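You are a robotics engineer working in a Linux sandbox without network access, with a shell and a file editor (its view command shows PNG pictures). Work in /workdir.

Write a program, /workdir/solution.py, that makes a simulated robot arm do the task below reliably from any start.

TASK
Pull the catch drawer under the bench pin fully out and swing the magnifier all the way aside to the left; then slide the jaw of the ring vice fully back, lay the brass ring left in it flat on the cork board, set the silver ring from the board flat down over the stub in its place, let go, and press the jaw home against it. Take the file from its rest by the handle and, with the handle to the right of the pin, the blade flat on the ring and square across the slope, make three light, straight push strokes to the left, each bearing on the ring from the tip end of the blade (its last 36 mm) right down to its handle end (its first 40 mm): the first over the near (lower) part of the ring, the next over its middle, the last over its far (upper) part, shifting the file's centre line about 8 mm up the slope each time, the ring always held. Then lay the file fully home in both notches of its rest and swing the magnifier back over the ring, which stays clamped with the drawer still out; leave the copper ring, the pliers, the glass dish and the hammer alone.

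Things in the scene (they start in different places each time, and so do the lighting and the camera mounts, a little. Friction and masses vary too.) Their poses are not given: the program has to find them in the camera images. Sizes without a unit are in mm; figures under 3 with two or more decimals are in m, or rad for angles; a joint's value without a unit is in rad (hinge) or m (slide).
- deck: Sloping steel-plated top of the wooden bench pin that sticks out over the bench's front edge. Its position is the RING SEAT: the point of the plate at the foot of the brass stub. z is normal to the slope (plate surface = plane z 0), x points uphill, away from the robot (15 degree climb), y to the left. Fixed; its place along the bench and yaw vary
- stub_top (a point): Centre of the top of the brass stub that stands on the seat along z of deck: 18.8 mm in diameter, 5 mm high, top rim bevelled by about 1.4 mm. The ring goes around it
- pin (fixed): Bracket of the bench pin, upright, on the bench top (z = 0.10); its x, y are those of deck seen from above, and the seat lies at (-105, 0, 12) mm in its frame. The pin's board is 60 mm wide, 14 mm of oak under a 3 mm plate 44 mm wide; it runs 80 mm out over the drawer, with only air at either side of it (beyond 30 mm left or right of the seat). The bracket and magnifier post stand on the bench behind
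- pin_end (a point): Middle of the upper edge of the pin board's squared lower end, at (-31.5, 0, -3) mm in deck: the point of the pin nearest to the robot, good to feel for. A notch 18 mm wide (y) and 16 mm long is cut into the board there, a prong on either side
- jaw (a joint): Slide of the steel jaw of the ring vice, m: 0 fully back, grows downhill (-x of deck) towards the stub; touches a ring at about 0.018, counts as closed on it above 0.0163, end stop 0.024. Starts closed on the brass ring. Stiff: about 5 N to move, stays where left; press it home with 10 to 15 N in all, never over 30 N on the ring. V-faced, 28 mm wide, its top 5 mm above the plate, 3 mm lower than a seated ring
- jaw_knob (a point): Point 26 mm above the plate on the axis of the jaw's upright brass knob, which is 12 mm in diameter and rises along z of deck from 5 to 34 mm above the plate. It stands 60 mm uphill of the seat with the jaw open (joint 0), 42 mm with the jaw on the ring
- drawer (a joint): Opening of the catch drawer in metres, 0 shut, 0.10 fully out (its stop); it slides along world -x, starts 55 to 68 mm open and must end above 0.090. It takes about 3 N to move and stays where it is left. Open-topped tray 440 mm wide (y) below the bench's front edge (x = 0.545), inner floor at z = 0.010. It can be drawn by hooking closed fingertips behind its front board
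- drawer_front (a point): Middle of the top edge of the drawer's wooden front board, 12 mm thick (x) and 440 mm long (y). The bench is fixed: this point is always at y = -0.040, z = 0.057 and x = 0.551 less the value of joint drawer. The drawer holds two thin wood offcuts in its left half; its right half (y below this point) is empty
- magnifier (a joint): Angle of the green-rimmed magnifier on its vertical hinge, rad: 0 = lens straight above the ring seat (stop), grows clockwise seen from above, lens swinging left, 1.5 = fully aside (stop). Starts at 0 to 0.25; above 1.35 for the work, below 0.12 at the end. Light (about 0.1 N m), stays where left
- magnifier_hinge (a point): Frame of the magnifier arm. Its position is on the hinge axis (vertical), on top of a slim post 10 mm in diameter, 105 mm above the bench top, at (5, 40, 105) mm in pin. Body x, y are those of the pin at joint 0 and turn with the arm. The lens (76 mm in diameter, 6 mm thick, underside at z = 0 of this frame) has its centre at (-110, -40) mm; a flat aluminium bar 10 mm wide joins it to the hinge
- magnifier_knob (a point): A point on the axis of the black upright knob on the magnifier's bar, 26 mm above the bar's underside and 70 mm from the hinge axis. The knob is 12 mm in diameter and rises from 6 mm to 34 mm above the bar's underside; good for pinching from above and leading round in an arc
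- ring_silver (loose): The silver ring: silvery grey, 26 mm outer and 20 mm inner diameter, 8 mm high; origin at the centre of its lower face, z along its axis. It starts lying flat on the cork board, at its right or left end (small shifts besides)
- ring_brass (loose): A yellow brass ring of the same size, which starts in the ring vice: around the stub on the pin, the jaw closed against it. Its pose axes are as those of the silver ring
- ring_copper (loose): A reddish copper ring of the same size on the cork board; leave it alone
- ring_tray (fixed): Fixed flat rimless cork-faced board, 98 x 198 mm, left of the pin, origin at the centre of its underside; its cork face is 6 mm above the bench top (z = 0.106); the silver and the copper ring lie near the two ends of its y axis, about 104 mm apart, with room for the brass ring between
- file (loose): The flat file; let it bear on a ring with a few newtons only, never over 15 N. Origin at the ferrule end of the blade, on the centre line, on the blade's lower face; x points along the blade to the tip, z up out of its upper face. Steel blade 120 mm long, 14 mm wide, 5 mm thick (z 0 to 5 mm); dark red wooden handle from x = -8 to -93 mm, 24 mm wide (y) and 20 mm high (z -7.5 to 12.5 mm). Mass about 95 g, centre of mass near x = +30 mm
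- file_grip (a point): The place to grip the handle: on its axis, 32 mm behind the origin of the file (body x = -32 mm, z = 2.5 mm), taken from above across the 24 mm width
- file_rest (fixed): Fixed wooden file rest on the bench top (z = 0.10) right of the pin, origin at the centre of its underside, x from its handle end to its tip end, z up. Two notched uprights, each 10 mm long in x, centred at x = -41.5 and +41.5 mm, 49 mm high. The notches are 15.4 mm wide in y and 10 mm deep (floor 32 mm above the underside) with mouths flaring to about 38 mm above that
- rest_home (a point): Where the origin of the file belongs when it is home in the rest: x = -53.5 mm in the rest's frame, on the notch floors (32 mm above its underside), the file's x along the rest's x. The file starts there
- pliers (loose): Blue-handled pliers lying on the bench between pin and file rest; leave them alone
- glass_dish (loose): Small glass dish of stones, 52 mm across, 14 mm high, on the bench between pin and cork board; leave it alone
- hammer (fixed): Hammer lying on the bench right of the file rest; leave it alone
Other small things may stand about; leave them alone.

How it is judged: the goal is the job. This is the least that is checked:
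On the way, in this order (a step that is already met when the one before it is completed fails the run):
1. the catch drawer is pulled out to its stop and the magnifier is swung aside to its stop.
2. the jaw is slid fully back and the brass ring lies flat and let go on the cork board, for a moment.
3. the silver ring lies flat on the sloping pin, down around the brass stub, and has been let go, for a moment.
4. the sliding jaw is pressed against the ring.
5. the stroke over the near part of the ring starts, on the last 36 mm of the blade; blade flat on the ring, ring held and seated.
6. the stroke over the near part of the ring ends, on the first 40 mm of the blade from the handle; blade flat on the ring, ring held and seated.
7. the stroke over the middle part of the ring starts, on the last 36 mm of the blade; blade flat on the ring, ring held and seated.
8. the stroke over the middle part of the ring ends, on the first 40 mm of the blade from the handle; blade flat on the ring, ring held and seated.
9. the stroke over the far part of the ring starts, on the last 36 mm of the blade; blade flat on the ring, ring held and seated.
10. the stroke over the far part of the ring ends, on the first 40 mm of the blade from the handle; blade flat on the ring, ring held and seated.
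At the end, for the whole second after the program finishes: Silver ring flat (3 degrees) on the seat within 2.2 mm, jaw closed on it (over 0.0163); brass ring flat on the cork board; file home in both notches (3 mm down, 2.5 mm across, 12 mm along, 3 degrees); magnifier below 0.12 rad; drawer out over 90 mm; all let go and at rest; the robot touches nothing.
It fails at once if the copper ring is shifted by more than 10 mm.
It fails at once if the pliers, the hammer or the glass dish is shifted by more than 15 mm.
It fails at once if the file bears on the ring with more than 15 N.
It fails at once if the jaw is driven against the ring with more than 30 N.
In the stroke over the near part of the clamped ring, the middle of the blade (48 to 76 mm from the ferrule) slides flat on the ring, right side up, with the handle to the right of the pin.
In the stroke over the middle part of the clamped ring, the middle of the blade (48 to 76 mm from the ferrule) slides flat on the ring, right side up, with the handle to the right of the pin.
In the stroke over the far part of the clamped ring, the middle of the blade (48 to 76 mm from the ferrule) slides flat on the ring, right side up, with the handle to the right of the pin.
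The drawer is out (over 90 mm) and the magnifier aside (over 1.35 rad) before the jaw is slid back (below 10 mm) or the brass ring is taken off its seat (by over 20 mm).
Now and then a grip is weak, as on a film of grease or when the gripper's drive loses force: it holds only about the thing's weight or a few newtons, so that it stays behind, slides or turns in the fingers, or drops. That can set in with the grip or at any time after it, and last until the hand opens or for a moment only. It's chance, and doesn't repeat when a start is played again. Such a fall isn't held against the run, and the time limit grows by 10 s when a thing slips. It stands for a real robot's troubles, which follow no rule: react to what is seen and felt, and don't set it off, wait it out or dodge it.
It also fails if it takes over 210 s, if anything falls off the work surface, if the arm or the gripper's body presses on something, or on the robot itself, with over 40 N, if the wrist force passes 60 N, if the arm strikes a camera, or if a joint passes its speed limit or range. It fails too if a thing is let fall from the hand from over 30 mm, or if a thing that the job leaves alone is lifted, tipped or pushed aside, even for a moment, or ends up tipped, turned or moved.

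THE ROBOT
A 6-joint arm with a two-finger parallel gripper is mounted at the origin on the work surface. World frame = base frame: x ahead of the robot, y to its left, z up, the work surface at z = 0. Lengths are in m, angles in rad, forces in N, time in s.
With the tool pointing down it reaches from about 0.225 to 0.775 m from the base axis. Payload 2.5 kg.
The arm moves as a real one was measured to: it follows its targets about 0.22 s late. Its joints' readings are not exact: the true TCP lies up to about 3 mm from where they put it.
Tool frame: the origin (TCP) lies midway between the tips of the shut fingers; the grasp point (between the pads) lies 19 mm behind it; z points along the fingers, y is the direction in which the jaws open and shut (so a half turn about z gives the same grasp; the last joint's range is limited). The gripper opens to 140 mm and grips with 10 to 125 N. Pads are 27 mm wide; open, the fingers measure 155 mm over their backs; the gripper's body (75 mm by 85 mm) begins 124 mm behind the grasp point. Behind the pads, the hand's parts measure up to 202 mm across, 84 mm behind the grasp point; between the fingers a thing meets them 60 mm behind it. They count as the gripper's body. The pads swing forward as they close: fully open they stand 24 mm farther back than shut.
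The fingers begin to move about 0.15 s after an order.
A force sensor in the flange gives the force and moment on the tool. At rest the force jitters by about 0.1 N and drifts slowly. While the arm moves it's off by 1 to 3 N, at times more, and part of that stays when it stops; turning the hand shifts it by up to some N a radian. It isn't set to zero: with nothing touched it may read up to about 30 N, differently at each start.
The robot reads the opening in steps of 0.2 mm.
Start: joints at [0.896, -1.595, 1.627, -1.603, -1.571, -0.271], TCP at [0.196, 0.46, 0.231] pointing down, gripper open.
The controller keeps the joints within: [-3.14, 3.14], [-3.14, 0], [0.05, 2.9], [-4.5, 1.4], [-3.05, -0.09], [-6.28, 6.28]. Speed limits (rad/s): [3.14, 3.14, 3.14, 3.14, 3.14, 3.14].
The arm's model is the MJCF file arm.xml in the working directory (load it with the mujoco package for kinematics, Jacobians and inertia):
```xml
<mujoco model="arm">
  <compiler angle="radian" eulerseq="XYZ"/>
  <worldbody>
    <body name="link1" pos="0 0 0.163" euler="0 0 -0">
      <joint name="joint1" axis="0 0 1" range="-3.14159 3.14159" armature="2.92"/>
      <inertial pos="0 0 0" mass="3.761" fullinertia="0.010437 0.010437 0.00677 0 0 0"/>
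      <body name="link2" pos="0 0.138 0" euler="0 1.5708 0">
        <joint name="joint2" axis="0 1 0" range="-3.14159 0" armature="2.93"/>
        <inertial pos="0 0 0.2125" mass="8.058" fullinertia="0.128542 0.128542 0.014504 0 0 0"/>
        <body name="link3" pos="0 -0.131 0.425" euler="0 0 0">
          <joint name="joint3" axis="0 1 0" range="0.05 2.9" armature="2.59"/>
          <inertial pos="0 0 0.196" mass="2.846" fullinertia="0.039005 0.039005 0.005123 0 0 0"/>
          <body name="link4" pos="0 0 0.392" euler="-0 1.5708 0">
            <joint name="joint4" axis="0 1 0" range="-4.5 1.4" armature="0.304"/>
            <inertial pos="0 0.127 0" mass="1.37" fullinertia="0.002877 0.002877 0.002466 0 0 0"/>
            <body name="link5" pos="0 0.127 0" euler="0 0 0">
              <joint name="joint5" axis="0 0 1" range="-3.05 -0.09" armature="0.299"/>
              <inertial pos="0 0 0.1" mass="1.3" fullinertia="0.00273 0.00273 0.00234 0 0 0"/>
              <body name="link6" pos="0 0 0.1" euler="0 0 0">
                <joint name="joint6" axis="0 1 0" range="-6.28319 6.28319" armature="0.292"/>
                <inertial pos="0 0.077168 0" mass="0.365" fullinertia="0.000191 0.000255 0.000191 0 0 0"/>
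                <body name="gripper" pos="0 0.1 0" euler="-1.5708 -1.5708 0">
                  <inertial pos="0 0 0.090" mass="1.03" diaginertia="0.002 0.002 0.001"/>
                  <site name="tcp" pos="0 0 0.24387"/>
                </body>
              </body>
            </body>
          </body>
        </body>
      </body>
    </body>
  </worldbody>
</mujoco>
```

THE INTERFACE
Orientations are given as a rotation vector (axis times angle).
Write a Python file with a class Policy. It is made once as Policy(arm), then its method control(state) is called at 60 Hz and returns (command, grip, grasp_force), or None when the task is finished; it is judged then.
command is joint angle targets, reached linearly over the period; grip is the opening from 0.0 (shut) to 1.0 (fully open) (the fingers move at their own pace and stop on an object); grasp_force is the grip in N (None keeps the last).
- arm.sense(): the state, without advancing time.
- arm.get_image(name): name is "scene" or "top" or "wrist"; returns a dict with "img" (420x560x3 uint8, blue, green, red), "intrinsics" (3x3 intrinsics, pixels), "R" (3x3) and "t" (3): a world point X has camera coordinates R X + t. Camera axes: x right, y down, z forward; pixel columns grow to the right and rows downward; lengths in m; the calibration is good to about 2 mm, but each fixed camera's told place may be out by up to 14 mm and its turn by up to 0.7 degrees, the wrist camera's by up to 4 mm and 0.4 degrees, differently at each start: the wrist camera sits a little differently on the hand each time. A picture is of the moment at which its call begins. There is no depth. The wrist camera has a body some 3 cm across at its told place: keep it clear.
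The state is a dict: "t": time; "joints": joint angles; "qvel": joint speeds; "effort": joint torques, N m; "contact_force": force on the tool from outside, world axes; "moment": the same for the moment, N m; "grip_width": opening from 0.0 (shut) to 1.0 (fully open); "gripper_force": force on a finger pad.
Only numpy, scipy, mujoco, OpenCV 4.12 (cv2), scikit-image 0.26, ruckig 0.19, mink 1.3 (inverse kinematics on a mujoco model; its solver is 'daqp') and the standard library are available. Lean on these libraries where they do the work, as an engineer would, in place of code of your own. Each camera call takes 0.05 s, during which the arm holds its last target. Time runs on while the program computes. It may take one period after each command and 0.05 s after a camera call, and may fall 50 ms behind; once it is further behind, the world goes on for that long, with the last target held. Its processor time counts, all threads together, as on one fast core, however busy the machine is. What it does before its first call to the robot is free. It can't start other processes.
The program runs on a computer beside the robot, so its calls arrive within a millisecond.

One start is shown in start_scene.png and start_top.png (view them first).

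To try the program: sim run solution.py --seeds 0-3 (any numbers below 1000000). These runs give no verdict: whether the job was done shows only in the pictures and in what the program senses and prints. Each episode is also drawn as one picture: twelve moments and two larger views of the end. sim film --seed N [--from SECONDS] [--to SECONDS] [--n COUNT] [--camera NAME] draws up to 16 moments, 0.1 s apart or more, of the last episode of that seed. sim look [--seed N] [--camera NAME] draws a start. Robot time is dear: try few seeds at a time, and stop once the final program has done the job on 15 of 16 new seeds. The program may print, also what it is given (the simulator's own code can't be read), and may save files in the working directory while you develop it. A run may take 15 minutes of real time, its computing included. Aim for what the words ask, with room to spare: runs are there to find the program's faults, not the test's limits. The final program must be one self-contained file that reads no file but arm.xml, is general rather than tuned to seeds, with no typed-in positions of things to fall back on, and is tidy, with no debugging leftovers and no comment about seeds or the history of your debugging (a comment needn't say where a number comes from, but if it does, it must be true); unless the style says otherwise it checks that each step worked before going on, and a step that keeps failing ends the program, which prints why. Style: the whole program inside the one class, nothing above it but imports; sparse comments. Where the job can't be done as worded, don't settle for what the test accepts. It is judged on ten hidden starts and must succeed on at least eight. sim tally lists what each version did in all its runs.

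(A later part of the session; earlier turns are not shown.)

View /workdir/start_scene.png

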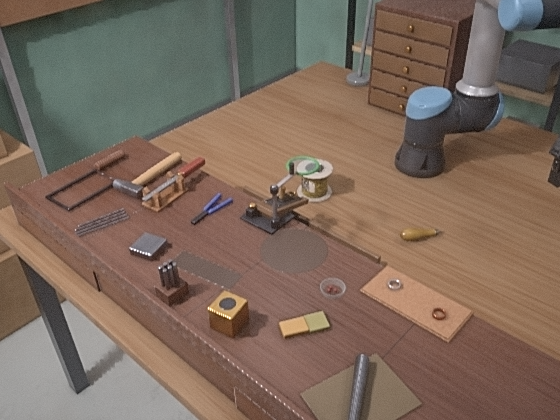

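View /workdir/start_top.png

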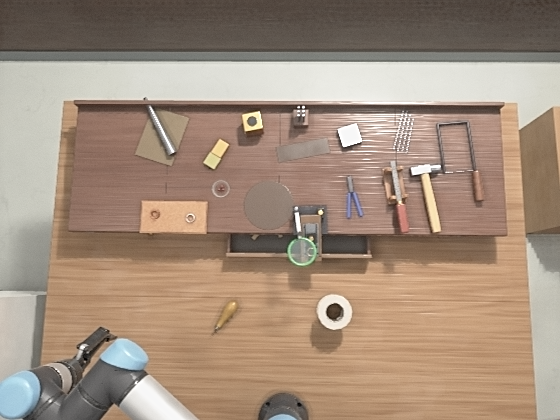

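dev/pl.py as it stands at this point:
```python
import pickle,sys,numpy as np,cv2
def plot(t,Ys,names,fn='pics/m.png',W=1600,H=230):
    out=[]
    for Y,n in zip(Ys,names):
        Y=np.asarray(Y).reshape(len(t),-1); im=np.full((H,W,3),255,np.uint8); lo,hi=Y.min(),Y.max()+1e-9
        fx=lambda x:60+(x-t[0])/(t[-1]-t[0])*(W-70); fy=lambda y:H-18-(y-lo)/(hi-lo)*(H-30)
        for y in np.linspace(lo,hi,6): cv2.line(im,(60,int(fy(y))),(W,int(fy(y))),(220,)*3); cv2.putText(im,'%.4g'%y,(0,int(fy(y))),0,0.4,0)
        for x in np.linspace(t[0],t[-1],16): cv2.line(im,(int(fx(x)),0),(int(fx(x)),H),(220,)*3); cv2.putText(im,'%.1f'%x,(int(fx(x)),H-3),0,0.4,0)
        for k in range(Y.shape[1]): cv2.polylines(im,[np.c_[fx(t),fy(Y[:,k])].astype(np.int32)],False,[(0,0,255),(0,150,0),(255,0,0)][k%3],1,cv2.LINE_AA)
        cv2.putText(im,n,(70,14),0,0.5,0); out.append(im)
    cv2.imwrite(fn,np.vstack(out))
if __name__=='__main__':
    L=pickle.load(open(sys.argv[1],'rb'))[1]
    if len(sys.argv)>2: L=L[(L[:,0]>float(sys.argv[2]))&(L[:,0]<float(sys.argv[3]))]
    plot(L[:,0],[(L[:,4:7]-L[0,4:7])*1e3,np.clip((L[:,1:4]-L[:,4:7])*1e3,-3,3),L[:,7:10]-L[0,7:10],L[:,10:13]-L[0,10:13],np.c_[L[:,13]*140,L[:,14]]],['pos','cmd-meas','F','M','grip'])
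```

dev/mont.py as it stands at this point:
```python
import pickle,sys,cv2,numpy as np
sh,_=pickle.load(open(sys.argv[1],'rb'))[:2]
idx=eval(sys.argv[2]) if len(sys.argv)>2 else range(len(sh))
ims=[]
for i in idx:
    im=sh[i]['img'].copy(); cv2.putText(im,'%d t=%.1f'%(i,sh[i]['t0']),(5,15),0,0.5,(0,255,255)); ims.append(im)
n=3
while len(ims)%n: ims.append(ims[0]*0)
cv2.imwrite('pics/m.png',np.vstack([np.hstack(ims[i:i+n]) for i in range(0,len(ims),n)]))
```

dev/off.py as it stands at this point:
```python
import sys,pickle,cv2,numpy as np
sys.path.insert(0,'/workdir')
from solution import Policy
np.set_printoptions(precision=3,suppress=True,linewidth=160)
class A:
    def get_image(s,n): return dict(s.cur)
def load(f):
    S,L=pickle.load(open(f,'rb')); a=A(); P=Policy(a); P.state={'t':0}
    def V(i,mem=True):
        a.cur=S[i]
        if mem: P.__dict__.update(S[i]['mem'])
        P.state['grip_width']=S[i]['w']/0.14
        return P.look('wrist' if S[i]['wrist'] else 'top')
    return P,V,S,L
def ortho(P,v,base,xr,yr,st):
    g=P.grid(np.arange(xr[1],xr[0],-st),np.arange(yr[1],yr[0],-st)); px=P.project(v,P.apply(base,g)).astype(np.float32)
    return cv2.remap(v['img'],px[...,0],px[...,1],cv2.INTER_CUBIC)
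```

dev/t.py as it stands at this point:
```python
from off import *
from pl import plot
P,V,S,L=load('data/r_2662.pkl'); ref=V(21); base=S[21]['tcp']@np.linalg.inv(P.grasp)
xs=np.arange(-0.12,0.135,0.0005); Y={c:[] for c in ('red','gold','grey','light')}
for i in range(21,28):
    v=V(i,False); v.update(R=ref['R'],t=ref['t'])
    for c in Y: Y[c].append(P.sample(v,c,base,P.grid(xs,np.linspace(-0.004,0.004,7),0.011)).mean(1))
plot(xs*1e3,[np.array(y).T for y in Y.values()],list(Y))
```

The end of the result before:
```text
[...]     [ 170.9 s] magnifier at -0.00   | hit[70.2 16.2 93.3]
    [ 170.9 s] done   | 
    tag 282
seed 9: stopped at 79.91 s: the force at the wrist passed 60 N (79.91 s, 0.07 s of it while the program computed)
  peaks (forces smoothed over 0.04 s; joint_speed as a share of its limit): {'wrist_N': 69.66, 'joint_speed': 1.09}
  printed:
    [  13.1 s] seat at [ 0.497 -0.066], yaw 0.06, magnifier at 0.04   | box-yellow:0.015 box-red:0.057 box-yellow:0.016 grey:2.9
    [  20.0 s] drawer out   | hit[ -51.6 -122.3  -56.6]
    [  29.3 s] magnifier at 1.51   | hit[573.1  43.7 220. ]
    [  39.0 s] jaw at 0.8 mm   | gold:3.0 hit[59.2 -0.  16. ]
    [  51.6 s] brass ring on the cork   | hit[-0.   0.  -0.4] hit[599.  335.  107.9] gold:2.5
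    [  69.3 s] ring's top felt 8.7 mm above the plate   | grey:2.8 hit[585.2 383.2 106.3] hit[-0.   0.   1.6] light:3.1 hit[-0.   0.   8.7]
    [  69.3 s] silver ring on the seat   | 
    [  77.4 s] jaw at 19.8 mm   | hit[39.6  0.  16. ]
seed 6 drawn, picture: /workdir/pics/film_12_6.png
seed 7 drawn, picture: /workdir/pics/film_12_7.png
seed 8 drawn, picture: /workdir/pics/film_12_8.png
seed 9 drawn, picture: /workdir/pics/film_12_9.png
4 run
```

```bash
cd /workdir; sim film --seed 9 --from 77 --to 80 --n 8; python dev/pl.py data/r_6158.pkl 53 76; cp pics/m.png pics/m0.png; python dev/mont.py data/r_282.pkl 'range(22,40)'
```

View /workdir/pics/film_12_9.png

View /workdir/pics/m0.png

View /workdir/pics/m.png

```text
picture: /workdir/pics/part_0_9.png
```

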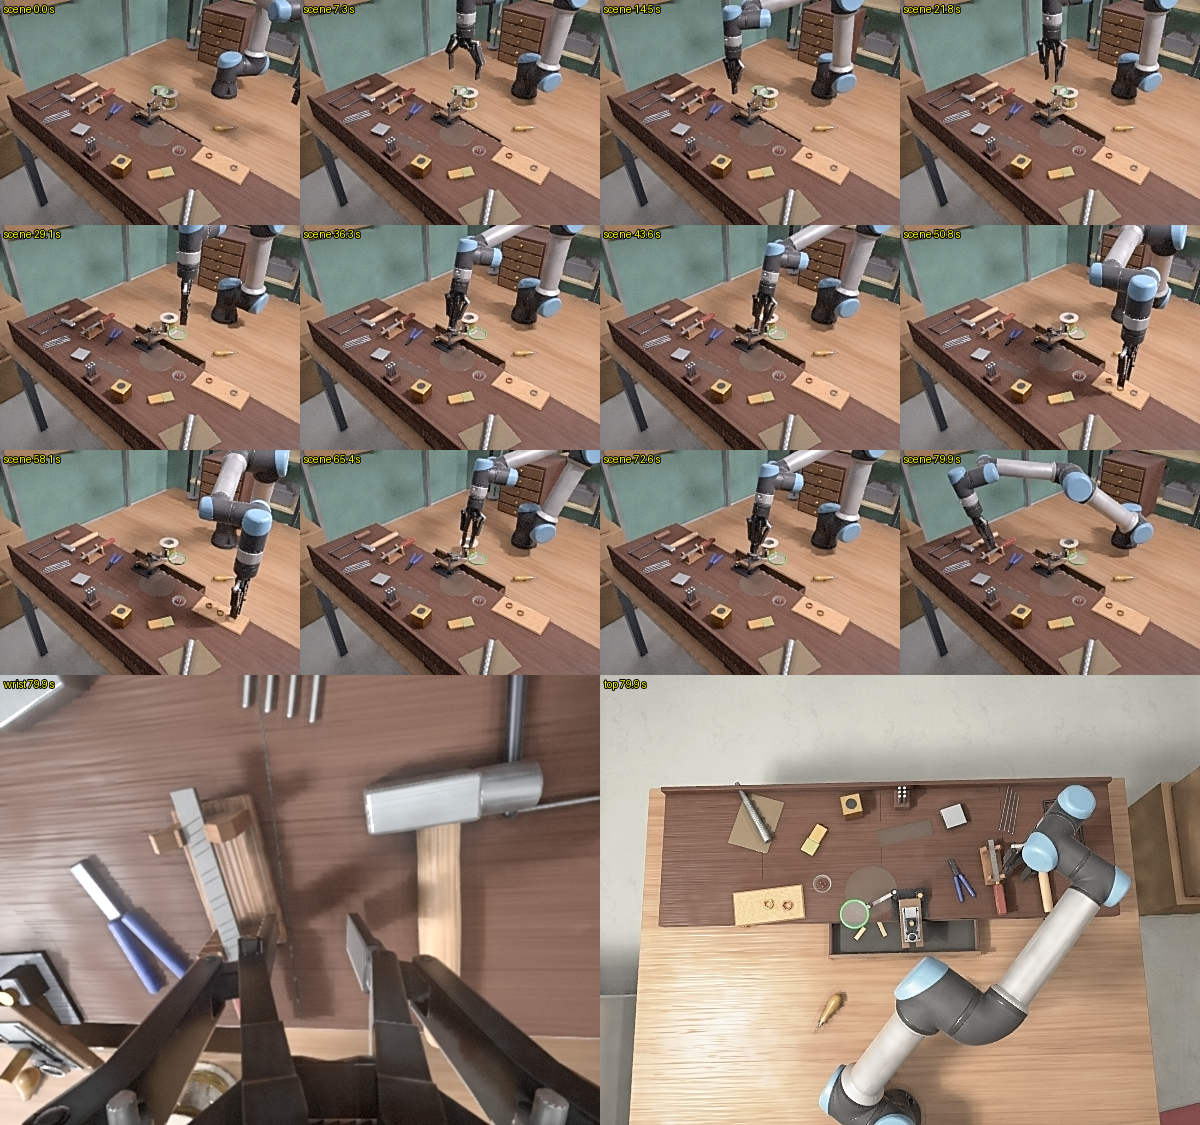

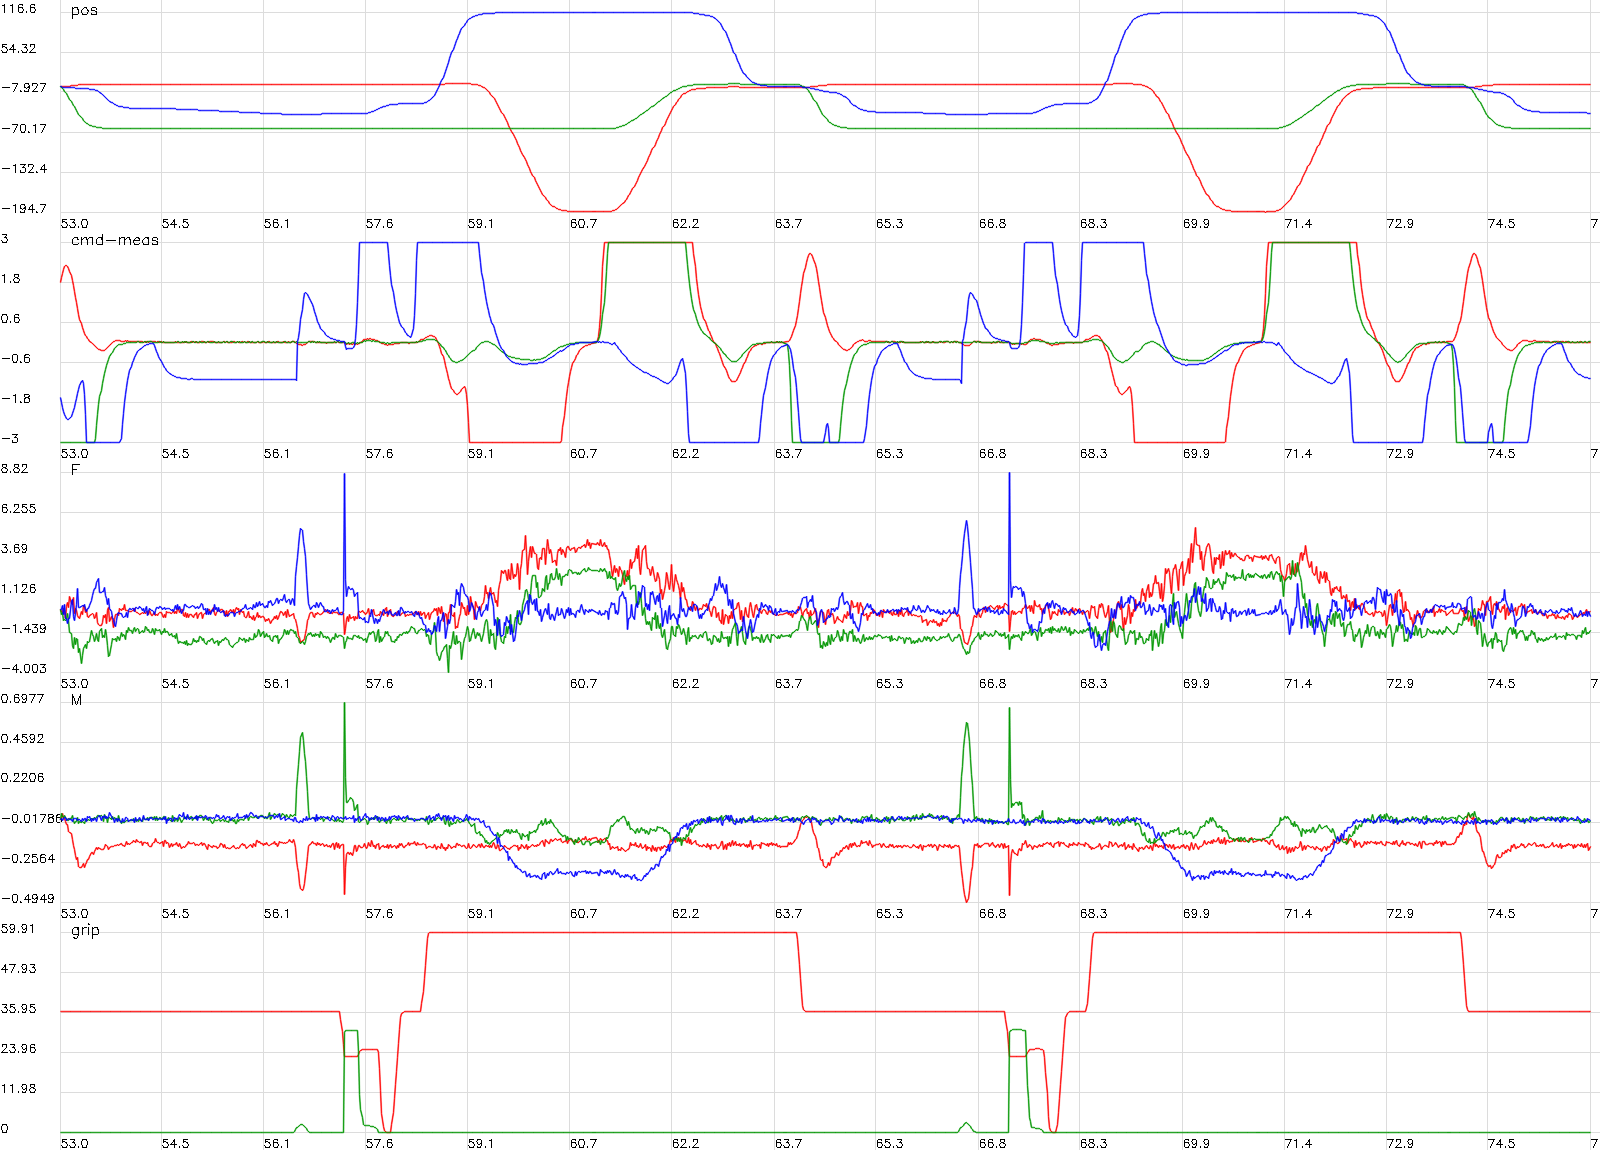

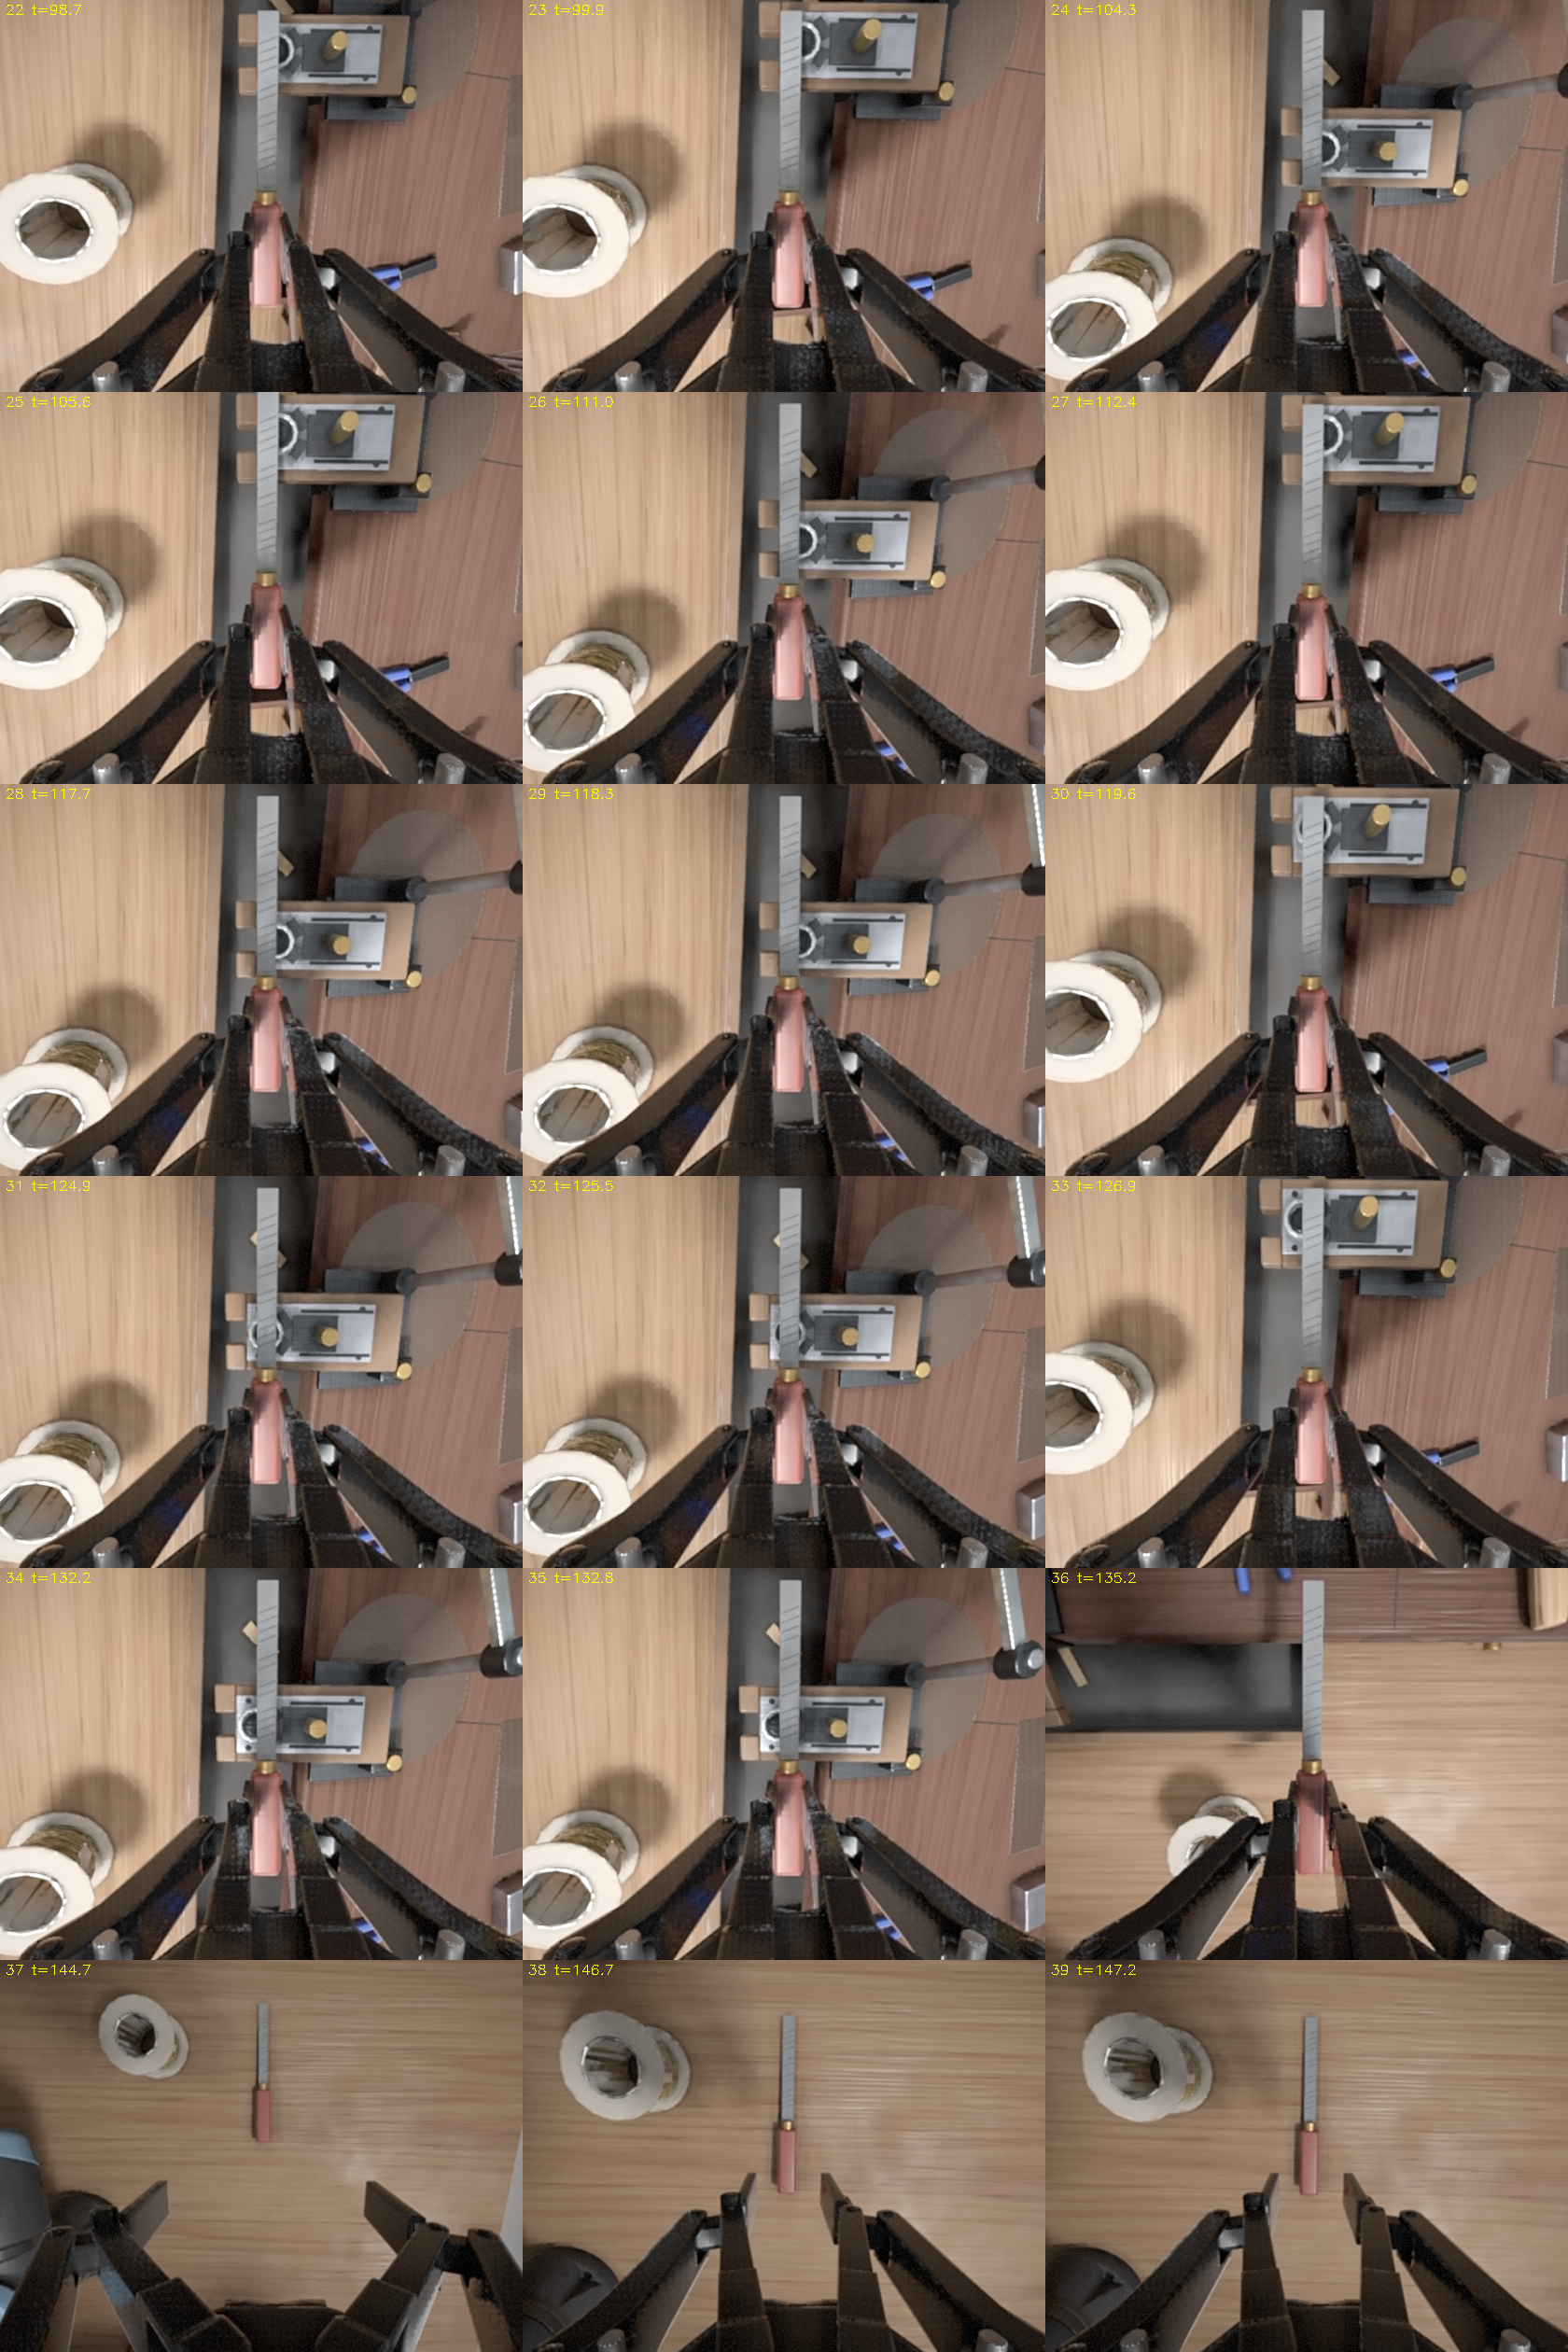

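```bash
cd /workdir; sim look --seed 9 --camera top >/dev/null; cat > dev/t.py <<'E'
from off import *
import glob
from scipy.ndimage import gaussian_filter
rows=[]
for f in sorted(glob.glob('data/s2*')+glob.glob('data/r_*')):
    P,V,S,L=load(f); v=V(0)
    def ch(v):
        b,g,r=cv2.split(v['img'].astype(np.float32)); v['crim']=(r-g-abs(g-b))/(r+g+b+30); v['tan']=(r-b)/255
    ch(v); o=[]
    for c in ('red','crim'):
        for y,ry in ((-0.32,0.08),(-0.52,0.08),(-0.1,0.1)):
            p,s=P.find_box(v,c,P.frame(0.595,y,0.143),(0.1,ry),(0.0425,0.012),0.01,0.003,(-.3,0,.3)); o.append('%s %.3f'%(p[:2,3],s))
    print(f,*o)
    if 'r_' in f:
        o=[]
        for c in ('yellow','tan','light'):
            p,s=P.find_box(v,c,P.frame(0.625,0.3,0.106),(0.06,0.2),(0.049,0.099),0.015,0.003); w=V(1,False); ch(w); P.mount=S[9]['mem']['mount']
            q,s2=P.find_box(w,c,p,(0.04,0.04),(0.049,0.099),0.008,0.002,np.arange(-.3,.31,.03)); o.append('%s %s %.3f %s %.3f'%(c,p[:2,3],s,q[:2,3],s2))
            rows.append(ortho(P,w,q,(-0.07,0.07),(-0.12,0.12),0.0005)[:280,:480]); cv2.rectangle(rows[-1],(42,42),(438,238),(0,255,0))
        print(*o)
cv2.imwrite('pics/m.png',np.vstack([np.hstack(rows[i:i+3]) for i in range(0,len(rows),3)]))
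for f in ('data/r_282.pkl','data/r_6158.pkl'):
    P,V,S,L=load(f); ref=None; o=[]
    for i in range(len(S)):
        m=S[i]['mem']
        if not 0.015<S[i]['w']<0.022 or S[i]['t0']<88: continue
        v=V(i)
        if ref is None or 'grasp_pose' not in m or (i+1<len(S) and not np.allclose(S[i+1]['mem']['grasp_pose'],m['grasp_pose'])):
            ref=v; base=S[i]['tcp']@np.linalg.inv(P.file_grasp); o.append('\nref')
        def pat(v):
            a=P.sample(dict(v,R=ref['R'],t=ref['t']),'light',base,P.grid(np.r_[0.012:0.112:0.0005],np.r_[-0.004:0.0041:0.0008],0.005))
            a=a-gaussian_filter(a,(4,0)); return a
        a,b=pat(ref),pat(v); o.append('%d:%.2f(%.3f)'%(i,(a*b).sum()/np.sqrt((a*a).sum()*(b*b).sum()),b.std()))
    print(*o)
for f in glob.glob('data/r_*'):
    P,V,S,L=load(f); V(10); D=P.deck.copy(); v=V(9,False); 
    x=P.best(lambda x:P.contrast(v,'grey',D@P.frame(x+0.0325,yaw=np.pi/2),np.r_[-0.02:-0.011:0.001,0.012:0.021:0.001],0.0475),np.arange(-0.004,0.004,0.0005))
    print(f,'plate x',x*1e3,'jaw0',P.jaw_in(v),'jaw1',P.jaw_in(V(10)),'light ring',P.place_in(D,P.find_ring(v,'light',D,(0.004,0.004))[0])*1e3)
E
python dev/t.py; cp pics/m.png pics/m0.png; python dev/pl.py data/r_282.pkl 98 113
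```

View /workdir/pics/m0.png

View /workdir/pics/m.png

```text
data/r_2662.pkl [ 0.595 -0.317] 0.042 [ 0.67  -0.442] 0.034 [ 0.571 -0.028] 0.025 [ 0.592 -0.32 ] 0.057 [ 0.676 -0.442] 0.021 [ 0.604 -0.178] 0.042
yellow [0.589 0.324] 0.023 [0.589 0.324] 0.022 tan [0.592 0.324] 0.084 [0.588 0.324] 0.100 light [0.589 0.327] 0.240 [0.587 0.325] 0.213
data/r_282.pkl [ 0.604 -0.29 ] 0.046 [ 0.679 -0.457] 0.032 [ 0.577 -0.058] 0.028 [ 0.601 -0.293] 0.055 [ 0.679 -0.46 ] 0.024 [ 0.625 -0.181] 0.040
yellow [0.607 0.324] 0.016 [0.603 0.324] 0.016 tan [0.604 0.318] 0.099 [0.6   0.324] 0.065 light [0.604 0.321] 0.271 [0.6   0.323] 0.240
data/r_3354.pkl [ 0.616 -0.281] 0.042 [ 0.676 -0.442] 0.025 [ 0.637 -0.172] 0.028 [ 0.598 -0.272] 0.052 [ 0.676 -0.442] 0.023 [ 0.634 -0.172] 0.044
yellow [0.598 0.33 ] 0.013 [0.592 0.334] 0.014 tan [0.589 0.333] 0.098 [0.591 0.333] 0.073 light [0.589 0.336] 0.271 [0.591 0.334] 0.234
data/r_6158.pkl [ 0.604 -0.302] 0.038 [ 0.688 -0.442] 0.021 [ 0.571 -0.001] 0.019 [ 0.601 -0.305] 0.051 [ 0.691 -0.442] 0.016 [ 0.631 -0.175] 0.032
yellow [0.598 0.324] 0.022 [0.604 0.328] 0.026 tan [0.598 0.327] 0.077 [0.602 0.329] 0.090 light [0.595 0.327] 0.133 [0.601 0.329] 0.183
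data/s2_14185.pkl [ 0.577 -0.311] 0.043 [ 0.664 -0.442] 0.021 [ 0.559 -0.199] 0.025 [ 0.574 -0.314] 0.055 [ 0.667 -0.442] 0.020 [ 0.619 -0.166] 0.038
data/s2_471.pkl [ 0.607 -0.332] 0.048 [ 0.658 -0.442] 0.021 [ 0.586 -0.196] 0.028 [ 0.604 -0.332] 0.060 [ 0.643 -0.448] 0.018 [ 0.589 -0.196] 0.042
data/s2_5660.pkl [ 0.601 -0.35 ] 0.043 [ 0.691 -0.454] 0.032 [ 0.568 -0.013] 0.030 [ 0.601 -0.35 ] 0.056 [ 0.688 -0.46 ] 0.021 [ 0.505 -0.052] 0.038

ref 19:1.00(0.021) 20:0.97(0.020) 21:0.95(0.022) 22:0.95(0.023) 23:0.95(0.023) 
ref 24:1.00(0.023) 25:-0.20(0.024) 
ref 26:1.00(0.023) 27:0.94(0.023) 28:0.96(0.022) 29:0.94(0.022) 30:0.94(0.023) 31:0.96(0.022) 32:0.94(0.022) 33:0.94(0.023) 34:0.96(0.022) 35:0.94(0.022) 36:0.91(0.020) 
ref 40:1.00(0.019) 41:0.92(0.020) 42:0.93(0.021) 43:0.94(0.020)

ref 21:1.00(0.022) 22:0.97(0.022) 23:0.96(0.021) 24:0.97(0.026) 25:0.97(0.025) 26:0.97(0.026) 27:0.97(0.026) 28:0.97(0.025) 29:0.97(0.026) 30:0.97(0.026) 
ref 31:1.00(0.026) 32:0.96(0.025) 33:0.97(0.026) 34:0.96(0.026) 35:0.93(0.020) 36:0.94(0.022)
data/r_3354.pkl plate x 0.0714285714285714 jaw0 0.018399999999999937 jaw1 0.0015999999999999487 light ring [-0.2  0.2 -0. ]
data/r_2662.pkl plate x -1.4285714285714286 jaw0 0.019800000000000012 jaw1 0.002199999999999952 light ring [-2.2  0.8 -0. ]
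data/r_282.pkl plate x 0.428571428571429 jaw0 0.017400000000000047 jaw1 0.0006000000000000935 light ring [-0.6 -0.8  0. ]
data/r_6158.pkl plate x 0.5000000000000004 jaw0 0.017800000000000045 jaw1 0.0008000000000000992 light ring [-1.  0. -0.]
```

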